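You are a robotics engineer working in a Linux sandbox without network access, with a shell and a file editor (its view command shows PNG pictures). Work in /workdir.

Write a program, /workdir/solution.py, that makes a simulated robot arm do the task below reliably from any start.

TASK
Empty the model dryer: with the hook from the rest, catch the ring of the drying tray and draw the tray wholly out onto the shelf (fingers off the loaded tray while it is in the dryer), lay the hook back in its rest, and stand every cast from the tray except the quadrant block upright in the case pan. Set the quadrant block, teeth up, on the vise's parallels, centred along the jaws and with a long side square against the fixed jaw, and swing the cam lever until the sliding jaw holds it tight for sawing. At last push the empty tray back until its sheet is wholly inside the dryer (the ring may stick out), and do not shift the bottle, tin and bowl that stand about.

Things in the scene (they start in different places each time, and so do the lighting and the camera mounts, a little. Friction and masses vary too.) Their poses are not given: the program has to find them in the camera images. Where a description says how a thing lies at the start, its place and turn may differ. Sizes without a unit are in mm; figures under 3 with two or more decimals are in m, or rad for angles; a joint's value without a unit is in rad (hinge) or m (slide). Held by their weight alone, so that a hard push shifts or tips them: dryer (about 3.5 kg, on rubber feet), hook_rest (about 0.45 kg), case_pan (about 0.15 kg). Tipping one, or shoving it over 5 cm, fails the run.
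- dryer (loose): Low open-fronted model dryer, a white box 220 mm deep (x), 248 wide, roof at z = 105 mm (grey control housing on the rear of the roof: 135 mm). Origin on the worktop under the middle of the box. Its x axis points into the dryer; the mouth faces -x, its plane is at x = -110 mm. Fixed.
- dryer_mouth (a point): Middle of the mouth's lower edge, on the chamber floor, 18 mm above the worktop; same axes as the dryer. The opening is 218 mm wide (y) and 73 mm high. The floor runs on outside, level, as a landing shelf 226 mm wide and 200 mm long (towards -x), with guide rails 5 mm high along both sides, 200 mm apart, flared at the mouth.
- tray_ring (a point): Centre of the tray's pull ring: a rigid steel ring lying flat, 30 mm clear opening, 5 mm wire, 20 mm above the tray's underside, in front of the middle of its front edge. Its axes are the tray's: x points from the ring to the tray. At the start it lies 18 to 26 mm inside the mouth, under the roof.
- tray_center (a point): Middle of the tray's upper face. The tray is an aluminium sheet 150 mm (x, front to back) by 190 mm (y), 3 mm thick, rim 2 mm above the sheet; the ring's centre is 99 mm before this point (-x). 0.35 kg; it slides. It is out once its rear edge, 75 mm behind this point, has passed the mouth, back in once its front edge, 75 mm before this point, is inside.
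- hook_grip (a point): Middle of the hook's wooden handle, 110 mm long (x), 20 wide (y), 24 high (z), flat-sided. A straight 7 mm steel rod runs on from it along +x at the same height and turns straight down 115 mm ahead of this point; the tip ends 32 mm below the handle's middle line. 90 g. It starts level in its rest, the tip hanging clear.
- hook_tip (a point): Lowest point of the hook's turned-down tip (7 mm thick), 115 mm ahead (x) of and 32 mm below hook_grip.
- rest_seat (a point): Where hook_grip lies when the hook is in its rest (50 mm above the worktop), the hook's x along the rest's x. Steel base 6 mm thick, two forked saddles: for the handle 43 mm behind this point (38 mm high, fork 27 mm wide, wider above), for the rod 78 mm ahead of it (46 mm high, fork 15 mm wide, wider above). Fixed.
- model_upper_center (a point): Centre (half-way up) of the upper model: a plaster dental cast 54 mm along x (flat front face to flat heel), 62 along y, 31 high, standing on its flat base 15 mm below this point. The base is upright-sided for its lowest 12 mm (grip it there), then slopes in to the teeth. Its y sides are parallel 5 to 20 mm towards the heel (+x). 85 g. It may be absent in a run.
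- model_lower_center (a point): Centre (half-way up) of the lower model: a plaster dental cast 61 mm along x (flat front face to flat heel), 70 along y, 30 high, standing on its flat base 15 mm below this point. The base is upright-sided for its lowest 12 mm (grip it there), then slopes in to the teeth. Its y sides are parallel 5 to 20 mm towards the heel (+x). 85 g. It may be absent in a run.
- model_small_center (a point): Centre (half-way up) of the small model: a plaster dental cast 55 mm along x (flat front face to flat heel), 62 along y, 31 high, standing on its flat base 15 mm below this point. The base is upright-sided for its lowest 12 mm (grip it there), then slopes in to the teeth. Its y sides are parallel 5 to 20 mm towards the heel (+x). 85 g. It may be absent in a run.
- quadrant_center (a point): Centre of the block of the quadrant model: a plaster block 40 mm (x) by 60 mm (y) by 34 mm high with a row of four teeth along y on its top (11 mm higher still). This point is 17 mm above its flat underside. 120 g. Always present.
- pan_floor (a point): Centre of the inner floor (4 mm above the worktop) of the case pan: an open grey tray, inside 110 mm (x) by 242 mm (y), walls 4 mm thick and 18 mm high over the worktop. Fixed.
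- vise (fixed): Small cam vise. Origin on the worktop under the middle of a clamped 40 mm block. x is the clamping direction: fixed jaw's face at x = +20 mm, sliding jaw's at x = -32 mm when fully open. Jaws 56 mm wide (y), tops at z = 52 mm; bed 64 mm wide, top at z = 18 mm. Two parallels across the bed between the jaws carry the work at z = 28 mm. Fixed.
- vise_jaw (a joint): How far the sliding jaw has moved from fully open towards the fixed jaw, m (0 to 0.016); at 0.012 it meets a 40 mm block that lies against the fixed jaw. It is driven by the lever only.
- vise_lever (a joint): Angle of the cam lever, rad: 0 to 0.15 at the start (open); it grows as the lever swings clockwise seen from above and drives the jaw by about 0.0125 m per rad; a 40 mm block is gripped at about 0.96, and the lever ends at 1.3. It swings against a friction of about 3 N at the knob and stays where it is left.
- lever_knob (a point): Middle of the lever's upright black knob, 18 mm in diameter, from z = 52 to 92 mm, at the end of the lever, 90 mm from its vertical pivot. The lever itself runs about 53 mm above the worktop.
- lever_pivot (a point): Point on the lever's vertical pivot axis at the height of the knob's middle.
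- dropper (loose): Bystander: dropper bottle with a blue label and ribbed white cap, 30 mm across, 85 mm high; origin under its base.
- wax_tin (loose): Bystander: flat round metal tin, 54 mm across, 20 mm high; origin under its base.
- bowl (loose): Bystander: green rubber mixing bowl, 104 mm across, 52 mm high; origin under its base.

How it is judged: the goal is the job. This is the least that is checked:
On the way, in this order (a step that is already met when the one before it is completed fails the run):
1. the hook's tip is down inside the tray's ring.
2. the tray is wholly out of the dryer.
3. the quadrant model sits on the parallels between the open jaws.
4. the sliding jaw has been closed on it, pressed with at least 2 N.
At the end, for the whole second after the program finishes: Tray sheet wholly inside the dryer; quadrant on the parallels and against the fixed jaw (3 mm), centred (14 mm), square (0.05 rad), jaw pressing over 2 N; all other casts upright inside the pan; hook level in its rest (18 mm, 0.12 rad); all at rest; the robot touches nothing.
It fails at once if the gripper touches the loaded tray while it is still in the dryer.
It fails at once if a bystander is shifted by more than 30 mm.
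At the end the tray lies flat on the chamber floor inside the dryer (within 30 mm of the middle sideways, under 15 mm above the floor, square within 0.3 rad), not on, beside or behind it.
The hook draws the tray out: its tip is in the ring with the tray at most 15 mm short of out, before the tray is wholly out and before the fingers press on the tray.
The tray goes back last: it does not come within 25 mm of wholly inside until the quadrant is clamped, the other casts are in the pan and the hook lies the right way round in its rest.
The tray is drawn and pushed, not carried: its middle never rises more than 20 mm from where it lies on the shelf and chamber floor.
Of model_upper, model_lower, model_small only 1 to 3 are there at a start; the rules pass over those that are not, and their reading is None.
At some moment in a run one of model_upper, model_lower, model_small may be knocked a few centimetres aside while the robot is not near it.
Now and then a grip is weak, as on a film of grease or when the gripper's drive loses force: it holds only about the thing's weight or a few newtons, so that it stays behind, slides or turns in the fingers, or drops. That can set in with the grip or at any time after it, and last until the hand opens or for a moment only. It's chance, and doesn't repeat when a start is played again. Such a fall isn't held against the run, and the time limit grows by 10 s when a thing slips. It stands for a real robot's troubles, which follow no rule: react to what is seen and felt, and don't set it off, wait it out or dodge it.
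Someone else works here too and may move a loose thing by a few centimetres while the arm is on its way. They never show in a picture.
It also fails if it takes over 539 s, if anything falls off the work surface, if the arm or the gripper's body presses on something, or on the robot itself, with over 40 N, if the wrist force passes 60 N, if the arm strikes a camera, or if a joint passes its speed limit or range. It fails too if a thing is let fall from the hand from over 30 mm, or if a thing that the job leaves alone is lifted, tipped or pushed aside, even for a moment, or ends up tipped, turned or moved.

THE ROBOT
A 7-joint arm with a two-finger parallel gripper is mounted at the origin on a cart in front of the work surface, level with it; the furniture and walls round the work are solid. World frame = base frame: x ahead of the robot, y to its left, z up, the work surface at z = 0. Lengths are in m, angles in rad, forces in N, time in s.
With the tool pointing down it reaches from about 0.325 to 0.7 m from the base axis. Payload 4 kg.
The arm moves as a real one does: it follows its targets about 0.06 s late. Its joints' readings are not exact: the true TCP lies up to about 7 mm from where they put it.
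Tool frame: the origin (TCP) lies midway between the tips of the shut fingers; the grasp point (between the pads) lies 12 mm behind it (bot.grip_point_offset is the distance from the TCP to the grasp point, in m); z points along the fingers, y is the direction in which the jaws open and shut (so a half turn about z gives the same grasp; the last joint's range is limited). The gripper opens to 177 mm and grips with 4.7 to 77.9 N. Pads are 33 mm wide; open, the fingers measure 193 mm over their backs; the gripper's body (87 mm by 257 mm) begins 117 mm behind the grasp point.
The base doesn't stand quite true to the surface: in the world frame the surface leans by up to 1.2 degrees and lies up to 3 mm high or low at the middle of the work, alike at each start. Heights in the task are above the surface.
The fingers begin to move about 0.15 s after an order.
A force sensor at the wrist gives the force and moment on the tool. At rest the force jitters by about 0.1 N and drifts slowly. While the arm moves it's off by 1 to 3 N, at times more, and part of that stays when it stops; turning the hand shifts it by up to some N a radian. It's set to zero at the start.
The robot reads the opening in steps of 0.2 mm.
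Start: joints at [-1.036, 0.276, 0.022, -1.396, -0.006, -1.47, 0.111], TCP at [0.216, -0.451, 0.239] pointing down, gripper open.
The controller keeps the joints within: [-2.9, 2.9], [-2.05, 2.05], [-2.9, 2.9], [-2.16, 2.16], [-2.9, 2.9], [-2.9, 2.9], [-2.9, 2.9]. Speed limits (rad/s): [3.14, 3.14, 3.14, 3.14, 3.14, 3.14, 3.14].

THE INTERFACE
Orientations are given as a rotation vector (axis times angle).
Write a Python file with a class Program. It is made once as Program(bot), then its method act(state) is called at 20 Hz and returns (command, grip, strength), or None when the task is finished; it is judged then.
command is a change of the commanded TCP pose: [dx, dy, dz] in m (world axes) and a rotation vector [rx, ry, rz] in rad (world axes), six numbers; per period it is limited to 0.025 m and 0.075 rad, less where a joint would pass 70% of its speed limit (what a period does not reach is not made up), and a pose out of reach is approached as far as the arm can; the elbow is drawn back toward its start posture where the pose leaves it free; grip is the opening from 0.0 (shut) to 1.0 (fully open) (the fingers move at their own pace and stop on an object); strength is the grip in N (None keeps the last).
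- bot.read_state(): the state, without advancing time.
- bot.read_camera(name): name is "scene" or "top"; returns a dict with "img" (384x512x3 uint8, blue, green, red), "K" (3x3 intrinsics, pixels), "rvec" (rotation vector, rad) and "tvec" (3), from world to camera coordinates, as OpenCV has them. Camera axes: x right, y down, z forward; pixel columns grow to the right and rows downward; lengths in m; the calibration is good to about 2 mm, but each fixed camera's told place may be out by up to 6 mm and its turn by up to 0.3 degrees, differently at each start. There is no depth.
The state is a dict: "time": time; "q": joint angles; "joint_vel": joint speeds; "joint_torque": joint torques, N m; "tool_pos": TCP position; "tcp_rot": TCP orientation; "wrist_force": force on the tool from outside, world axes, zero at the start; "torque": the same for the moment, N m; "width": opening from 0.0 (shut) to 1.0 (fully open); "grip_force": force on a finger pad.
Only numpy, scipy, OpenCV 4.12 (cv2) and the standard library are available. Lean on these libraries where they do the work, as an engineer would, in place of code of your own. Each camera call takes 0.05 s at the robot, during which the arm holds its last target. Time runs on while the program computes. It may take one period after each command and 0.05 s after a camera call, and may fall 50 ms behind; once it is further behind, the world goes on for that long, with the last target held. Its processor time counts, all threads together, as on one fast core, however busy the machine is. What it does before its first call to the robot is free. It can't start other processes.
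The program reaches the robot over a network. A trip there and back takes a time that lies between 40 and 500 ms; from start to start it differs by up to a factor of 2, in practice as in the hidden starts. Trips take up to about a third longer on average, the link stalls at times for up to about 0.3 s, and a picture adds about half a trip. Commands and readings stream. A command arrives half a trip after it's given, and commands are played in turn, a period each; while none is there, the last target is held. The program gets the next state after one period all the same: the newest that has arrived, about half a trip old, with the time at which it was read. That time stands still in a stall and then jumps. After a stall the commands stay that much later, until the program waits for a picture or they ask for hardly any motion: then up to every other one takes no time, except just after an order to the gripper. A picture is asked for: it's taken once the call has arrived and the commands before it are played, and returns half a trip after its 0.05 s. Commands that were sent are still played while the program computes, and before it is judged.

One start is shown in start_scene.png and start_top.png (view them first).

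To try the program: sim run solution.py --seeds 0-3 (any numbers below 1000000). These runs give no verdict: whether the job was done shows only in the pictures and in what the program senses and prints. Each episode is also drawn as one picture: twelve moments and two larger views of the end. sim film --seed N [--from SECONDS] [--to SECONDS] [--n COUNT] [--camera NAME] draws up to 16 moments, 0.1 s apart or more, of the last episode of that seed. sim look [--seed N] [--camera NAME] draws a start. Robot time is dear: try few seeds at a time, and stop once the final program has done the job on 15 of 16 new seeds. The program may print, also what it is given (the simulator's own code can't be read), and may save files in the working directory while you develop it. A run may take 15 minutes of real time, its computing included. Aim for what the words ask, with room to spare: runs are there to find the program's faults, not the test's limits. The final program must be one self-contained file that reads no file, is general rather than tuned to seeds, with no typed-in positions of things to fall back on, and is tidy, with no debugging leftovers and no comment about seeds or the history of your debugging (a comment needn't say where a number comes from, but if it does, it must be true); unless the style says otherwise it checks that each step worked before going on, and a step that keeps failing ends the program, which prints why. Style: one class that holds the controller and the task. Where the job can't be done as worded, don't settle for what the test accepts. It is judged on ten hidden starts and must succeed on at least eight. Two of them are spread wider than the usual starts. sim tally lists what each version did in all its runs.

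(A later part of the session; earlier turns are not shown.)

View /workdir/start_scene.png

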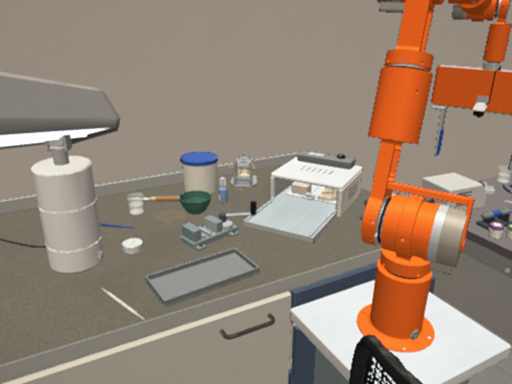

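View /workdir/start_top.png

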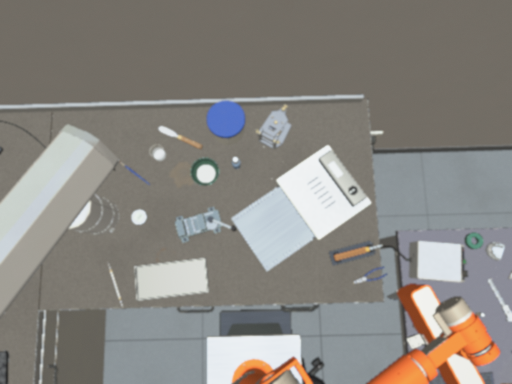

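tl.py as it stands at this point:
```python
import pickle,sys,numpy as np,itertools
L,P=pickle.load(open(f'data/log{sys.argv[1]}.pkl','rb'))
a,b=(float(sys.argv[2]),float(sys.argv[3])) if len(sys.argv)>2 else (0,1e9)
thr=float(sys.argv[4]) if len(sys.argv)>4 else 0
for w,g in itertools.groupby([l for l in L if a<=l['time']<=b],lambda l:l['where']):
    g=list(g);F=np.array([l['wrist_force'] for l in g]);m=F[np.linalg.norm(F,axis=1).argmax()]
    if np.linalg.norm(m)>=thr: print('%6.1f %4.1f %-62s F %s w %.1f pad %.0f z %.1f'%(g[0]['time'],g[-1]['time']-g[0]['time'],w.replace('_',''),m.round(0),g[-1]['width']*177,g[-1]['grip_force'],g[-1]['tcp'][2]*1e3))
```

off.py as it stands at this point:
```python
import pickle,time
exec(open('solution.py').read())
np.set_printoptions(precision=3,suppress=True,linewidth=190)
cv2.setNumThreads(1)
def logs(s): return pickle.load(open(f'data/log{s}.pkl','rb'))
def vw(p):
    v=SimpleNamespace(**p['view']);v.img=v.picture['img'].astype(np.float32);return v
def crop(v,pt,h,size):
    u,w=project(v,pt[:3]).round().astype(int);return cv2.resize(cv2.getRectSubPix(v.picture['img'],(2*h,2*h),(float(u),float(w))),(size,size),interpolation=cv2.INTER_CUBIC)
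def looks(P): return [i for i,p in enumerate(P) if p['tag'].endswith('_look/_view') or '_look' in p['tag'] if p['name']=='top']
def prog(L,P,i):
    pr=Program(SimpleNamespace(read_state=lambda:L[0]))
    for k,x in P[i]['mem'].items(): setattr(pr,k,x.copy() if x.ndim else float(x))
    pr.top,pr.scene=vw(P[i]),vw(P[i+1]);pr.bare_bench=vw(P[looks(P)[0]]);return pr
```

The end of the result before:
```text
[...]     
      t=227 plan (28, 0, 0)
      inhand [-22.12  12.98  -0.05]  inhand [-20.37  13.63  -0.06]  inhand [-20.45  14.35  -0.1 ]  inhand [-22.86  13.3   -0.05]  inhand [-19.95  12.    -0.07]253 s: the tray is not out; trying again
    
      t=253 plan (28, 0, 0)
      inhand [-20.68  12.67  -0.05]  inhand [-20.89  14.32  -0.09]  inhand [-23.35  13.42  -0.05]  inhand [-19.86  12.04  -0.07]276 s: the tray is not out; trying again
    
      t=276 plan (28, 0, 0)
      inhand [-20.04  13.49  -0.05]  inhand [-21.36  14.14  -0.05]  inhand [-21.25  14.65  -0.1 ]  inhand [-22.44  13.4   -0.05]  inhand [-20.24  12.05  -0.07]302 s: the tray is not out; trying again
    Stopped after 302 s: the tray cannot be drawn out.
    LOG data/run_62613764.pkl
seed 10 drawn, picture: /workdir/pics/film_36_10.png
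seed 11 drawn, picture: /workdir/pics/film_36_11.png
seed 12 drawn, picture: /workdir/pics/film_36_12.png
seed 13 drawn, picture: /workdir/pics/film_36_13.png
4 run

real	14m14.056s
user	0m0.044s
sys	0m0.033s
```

```bash
cd /workdir; python3 tl.py 12 288 305; python3 tl.py 13 98 150 | grep -e creep -e fingers; python3 - <<'E'
from off import *
L,P=logs(13);ims=[]
print([(i,round(p['time']),p['name'],p['tag'][-28:]) for i,p in enumerate(P)][8:26])
i=[i for i in looks(P) if P[i]['time']>100][0];pr=prog(L,P,i);pr.tray=None;pr._find_drawn_tray(pr.top);print(None if pr.tray is None else local(pr.dryer,pr.tray))
c=offset(pr.dryer,-180,0,30);ims=[crop(pr.top,c,50,640),crop(pr.scene,c,50,640)]
j=[j for j,p in enumerate(P) if p['time']>140 and p['name']=='top'][0];ims.append(crop(vw(P[j]),c,50,640))
for j,p in enumerate(P):
    if 125<p['time']<145 and p['name']=='scene' and len(ims)<6: ims.append(crop(vw(p),c,50,640))
cv2.imwrite('pics/a.png',np.vstack([np.hstack(ims[:3]),np.hstack(ims[3:6])]))
E
sim film --seed 11 --from 90 --to 150 --n 16 --camera scene; sim film --seed 11 --from 210.8 --to 212.2 --n 8 --camera scene
```

View /workdir/pics/a.png

View /workdir/pics/film_36_11.png

View /workdir/pics/film_36_10.png

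```text
 288.0  0.2 unloadtray/look/travel/settle                                  F [-1. -1. -0.] w 0.6 pad 0 z 200.3
 288.3  0.2 unloadtray/look/travel/settle/wait                             F [-1.  1. -1.] w 0.6 pad 0 z 200.2
 288.5  6.0 pushtrayin/travel/glide                                        F [ 8.  9. -2.] w 0.6 pad 0 z 131.8
 294.6  0.6 pushtrayin/travel/settle                                       F [-0.  3. -0.] w 0.6 pad 0 z 115.9
 295.2  0.3 pushtrayin/travel/settle/wait                                  F [ 1.  2. -1.] w 0.6 pad 0 z 114.3
 295.5  1.3 pushtrayin/move/glide                                          F [ 1.  1. -0.] w 0.6 pad 0 z 115.0
 296.9  0.7 pushtrayin/move/settle                                         F [-0.  2. -1.] w 0.6 pad 0 z 46.5
 297.6  0.2 pushtrayin/move/settle/wait                                    F [1. 1. 1.] w 0.6 pad 0 z 45.9
 297.9  1.0 pushtrayin/creep                                               F [0. 1. 4.] w 0.6 pad 2 z 43.3
 298.9  0.5 pushtrayin/look/travel/rise/glide                              F [-2.  0. 16.] w 0.6 pad 3 z 40.6
 299.5  2.4 pushtrayin/look/travel/glide                                   F [-0. -1.  7.] w 0.6 pad 0 z 183.7
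 302.0  0.5 pushtrayin/look/travel/settle                                  F [ 3. -0. -2.] w 0.6 pad 0 z 199.2
 302.5  0.1 pushtrayin/look/travel/settle/wait                             F [ 1. -1. -0.] w 0.6 pad 0 z 200.8
 302.8  0.0 pushtrayin/travel/glide                                        F [ 1.  0. -0.] w 0.6 pad 0 z 201.4
  98.0  1.9 drawtray/pull/creep                                            F [ 2. -1. -2.] w 19.8 pad 60 z 47.5
 100.0  3.4 drawtray/layhookdown/creep                                     F [ 2. -1. -1.] w 19.8 pad 60 z 37.6
 103.5  0.9 drawtray/layhookdown/fingers                                   F [ 2. -8.  1.] w 44.1 pad 0 z 38.5
 115.1  4.7 drawtray/fetchhook/grasphook/creep                             F [-0.  1.  3.] w 46.1 pad 2 z 20.2
 119.9  0.2 drawtray/fetchhook/grasphook/grip/fingers                      F [-4.  3. 16.] w 46.1 pad 8 z 19.7
 129.2  0.0 drawtray/catchring/creep                                       F [ 1.  0. -1.] w 19.8 pad 60 z 65.3
 129.7  4.0 drawtray/catchring/creep                                       F [ 1.  1. -2.] w 19.8 pad 60 z 45.8
 133.8  9.8 drawtray/pull/creep                                            F [ 2. -2. -3.] w 19.8 pad 60 z 44.8
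[(8, 108, 'top', '_job/_draw_tray/_look'), (9, 108, 'scene', '_job/_draw_tray/_look'), (10, 124, 'scene', 'ok_in_hand/_see_hook_in_hand'), (11, 124, 'top', '_job/_draw_tray'), (12, 134, 'scene', 'ok_in_hand/_see_hook_in_hand'), (13, 136, 'scene', 'ok_in_hand/_see_hook_in_hand'), (14, 139, 'scene', 'ok_in_hand/_see_hook_in_hand'), (15, 144, 'scene', 'ok_in_hand/_see_hook_in_hand'), (16, 144, 'top', '_job/_draw_tray'), (17, 149, 'scene', 'ok_in_hand/_see_hook_in_hand'), (18, 149, 'top', '_job/_draw_tray'), (19, 160, 'scene', 'ok_in_hand/_see_hook_in_hand'), (20, 161, 'scene', 'ok_in_hand/_see_hook_in_hand'), (21, 165, 'scene', 'ok_in_hand/_see_hook_in_hand'), (22, 169, 'scene', 'ok_in_hand/_see_hook_in_hand'), (23, 169, 'top', '_job/_draw_tray'), (24, 175, 'scene', 'ok_in_hand/_see_hook_in_hand'), (25, 175, 'top', '_job/_draw_tray')]
[-94.986   0.184  18.   ]
picture: /workdir/pics/part_1_11.png
picture: /workdir/pics/part_2_11.png
```

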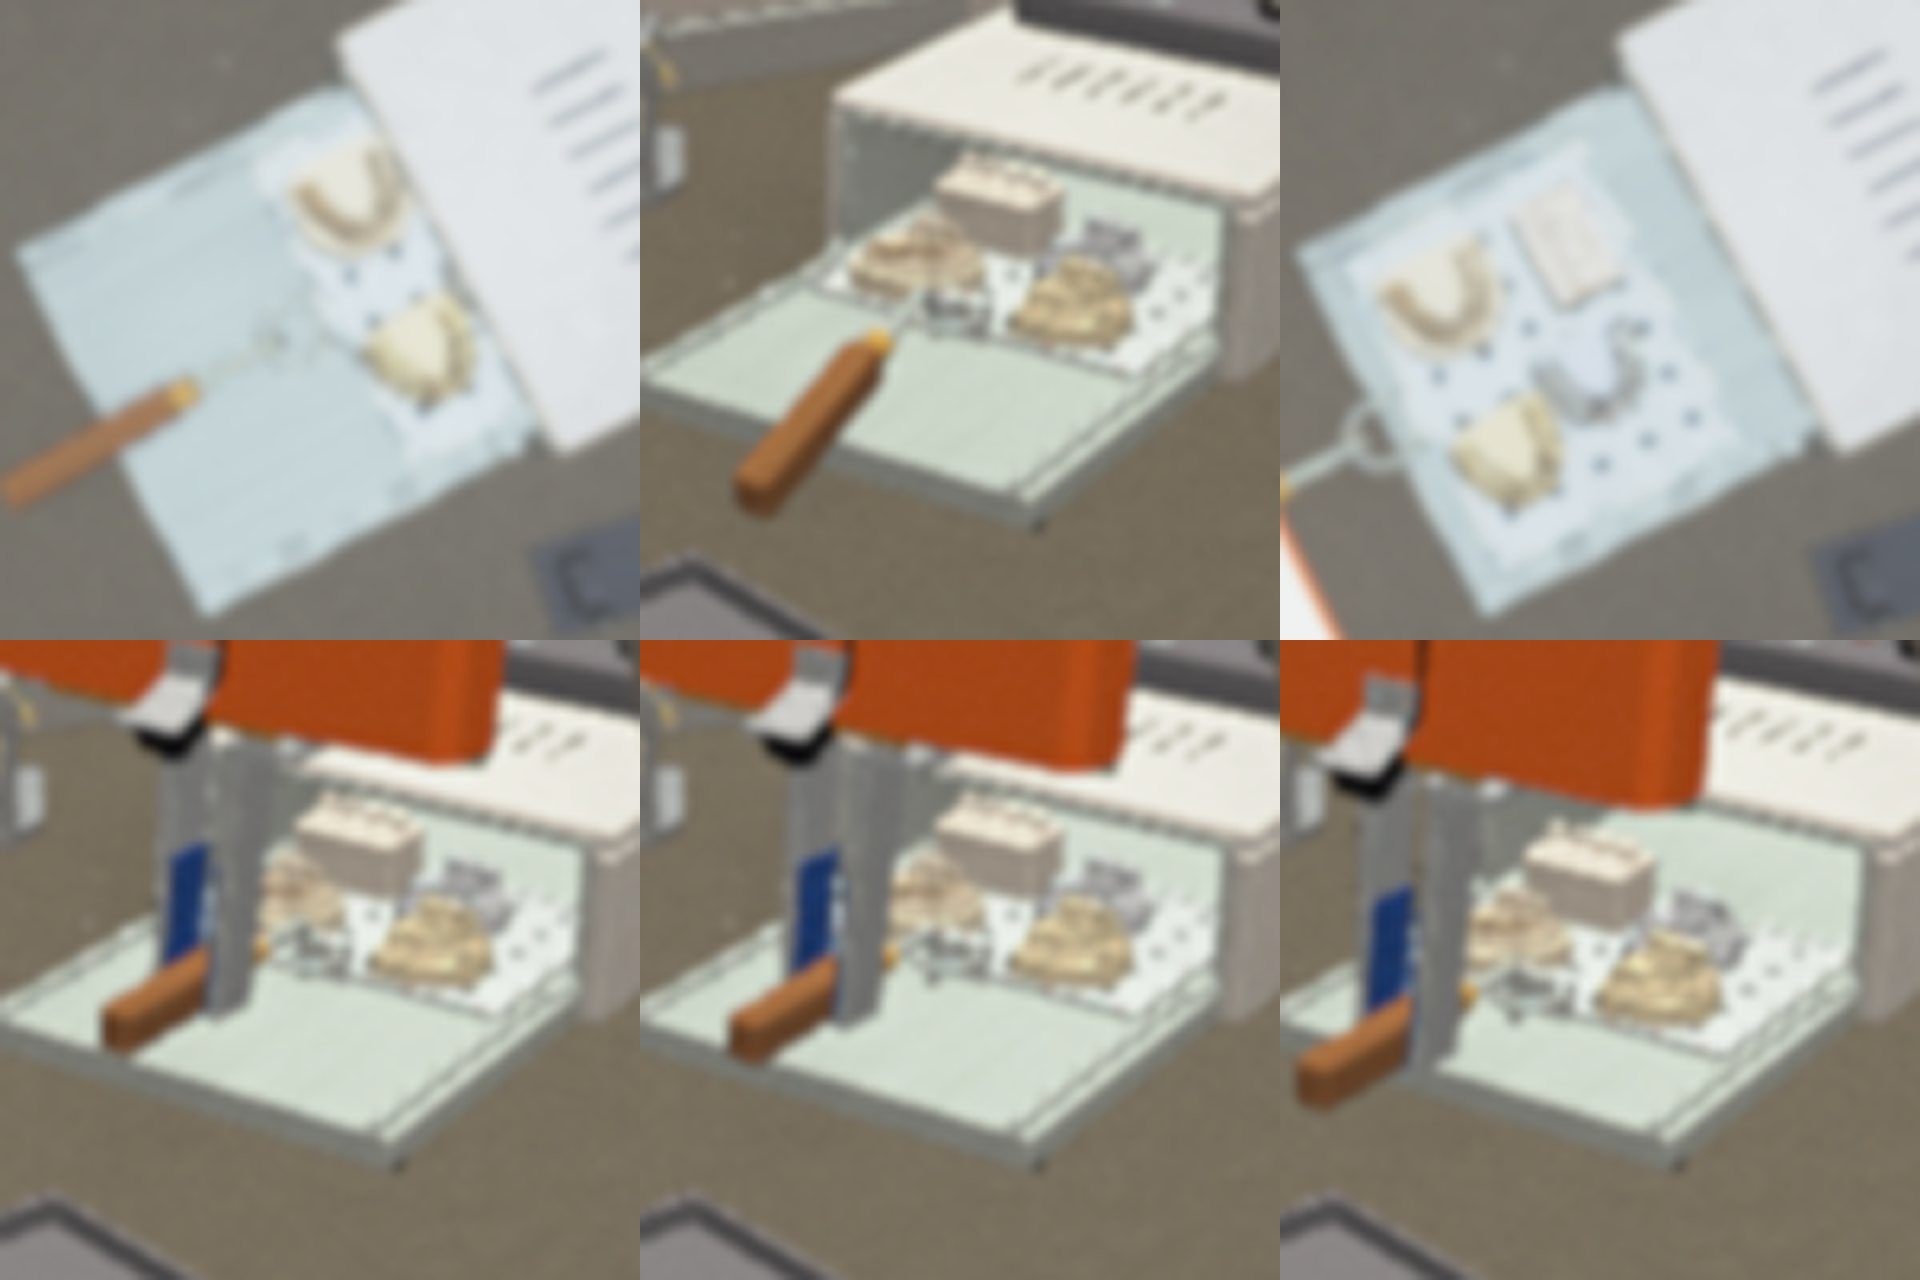

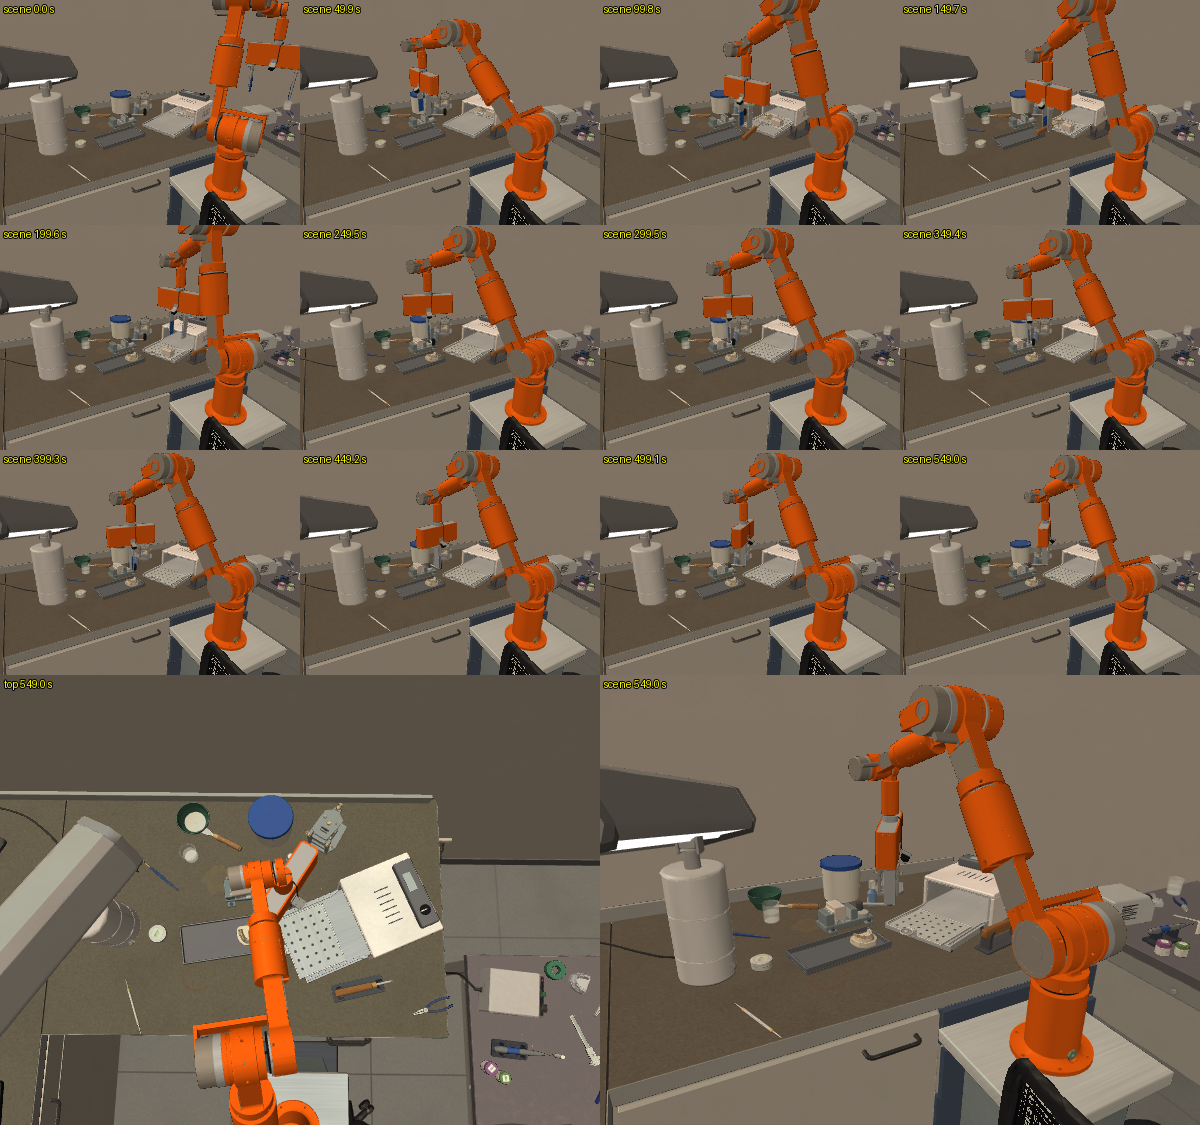

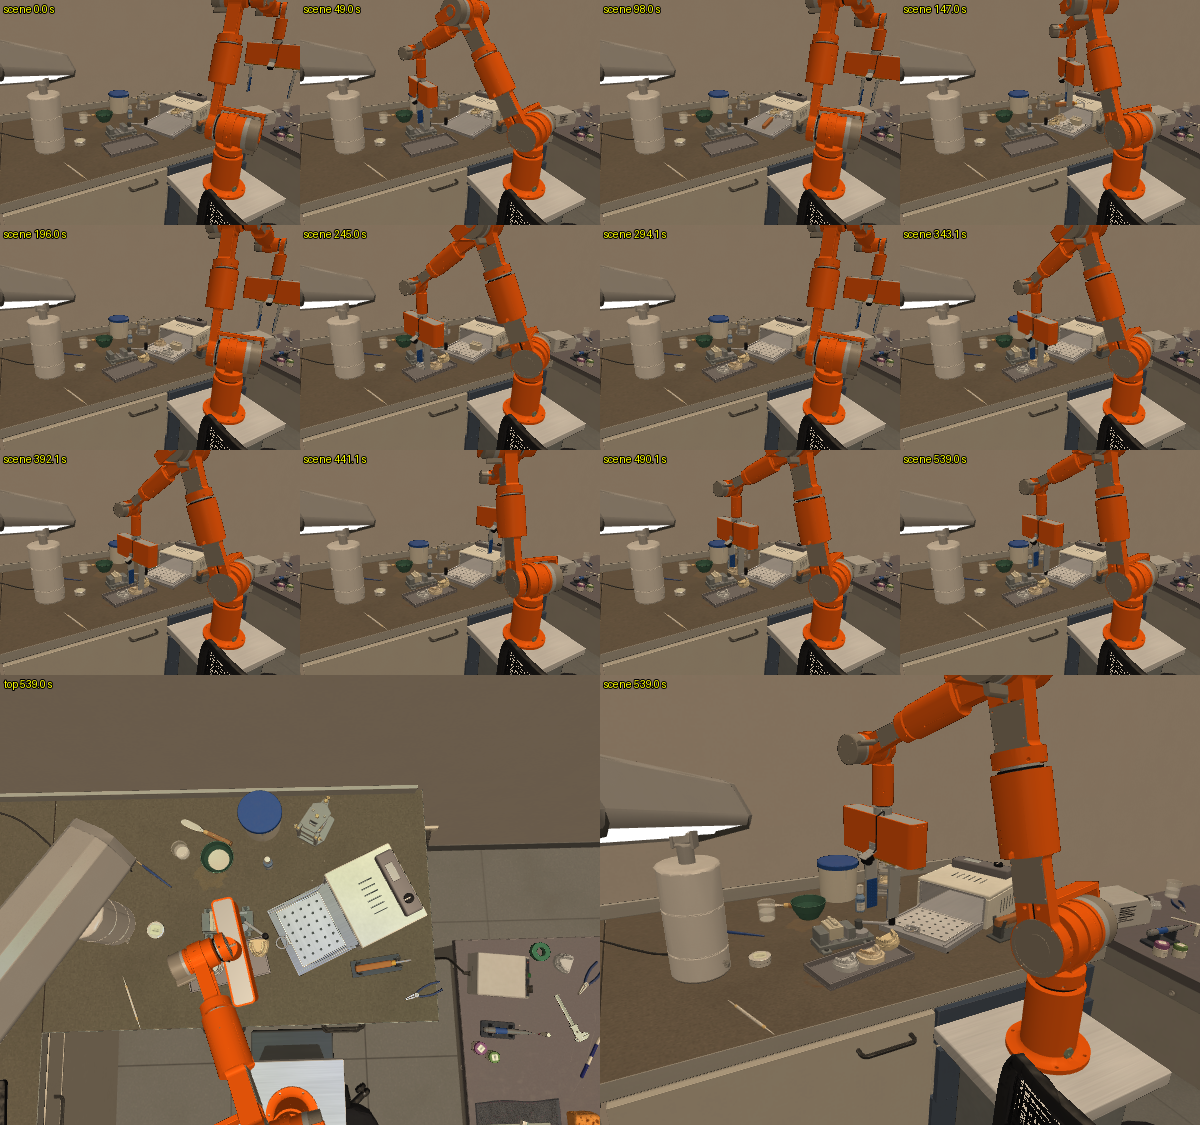

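```bash
cd /workdir; python3 tl.py 12 170 186 | cut -c1-130; python3 - <<'E'
from off import *
L,P=logs(12);ims=[]
for t in(153,186,288):
    i=min(looks(P),key=lambda i:abs(P[i]['time']-t));pr=prog(L,P,i);c=offset(pr.dryer,-370,0,20)
    ims.append(np.vstack([crop(pr.top,c,40,600),crop(pr.scene,c,40,600)]))
cv2.imwrite('pics/a.png',np.hstack(ims))
E
```

View /workdir/pics/a.png

```text
 170.0  0.4 unloadtray/movecast/pick/pick/settle                           F [-1.  1. -3.] w 59.7 pad 30 z 78.0
 170.4  0.3 unloadtray/movecast/pick/pick/settle/wait                      F [-1. -0. -2.] w 59.7 pad 30 z 78.7
 170.7  1.6 unloadtray/movecast/travel/glide                               F [-2.  3.  1.] w 59.7 pad 30 z 80.2
 172.3  0.9 unloadtray/movecast/travel/settle                              F [-3.  0. -2.] w 77.7 pad 0 z 79.9
 173.3  0.2 unloadtray/movecast/travel/settle/wait                         F [-1.  0. -0.] w 80.0 pad 0 z 79.7
 173.5  7.2 unloadtray/movecast/setdown/lower/creep                        F [-1.  1.  3.] w 0.4 pad 1 z 42.0
 180.7  1.1 unloadtray/movecast/setdown/fingers                            F [-5.  1. 22.] w 67.6 pad 8 z 41.1
 181.8  0.7 unloadtray/movecast/setdown/glide                              F [-5.  2. 16.] w 69.6 pad 5 z 41.3
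 182.6  0.3 unloadtray/look/travel/rise/glide                              F [0. 1. 3.] w 69.6 pad 0 z 61.3
 182.9  2.6 unloadtray/look/travel/glide                                   F [2. 4. 2.] w 69.6 pad 0 z 187.4
 185.6  0.3 unloadtray/look/travel/settle                                  F [ 2. -0. -2.] w 69.6 pad 0 z 198.4
```

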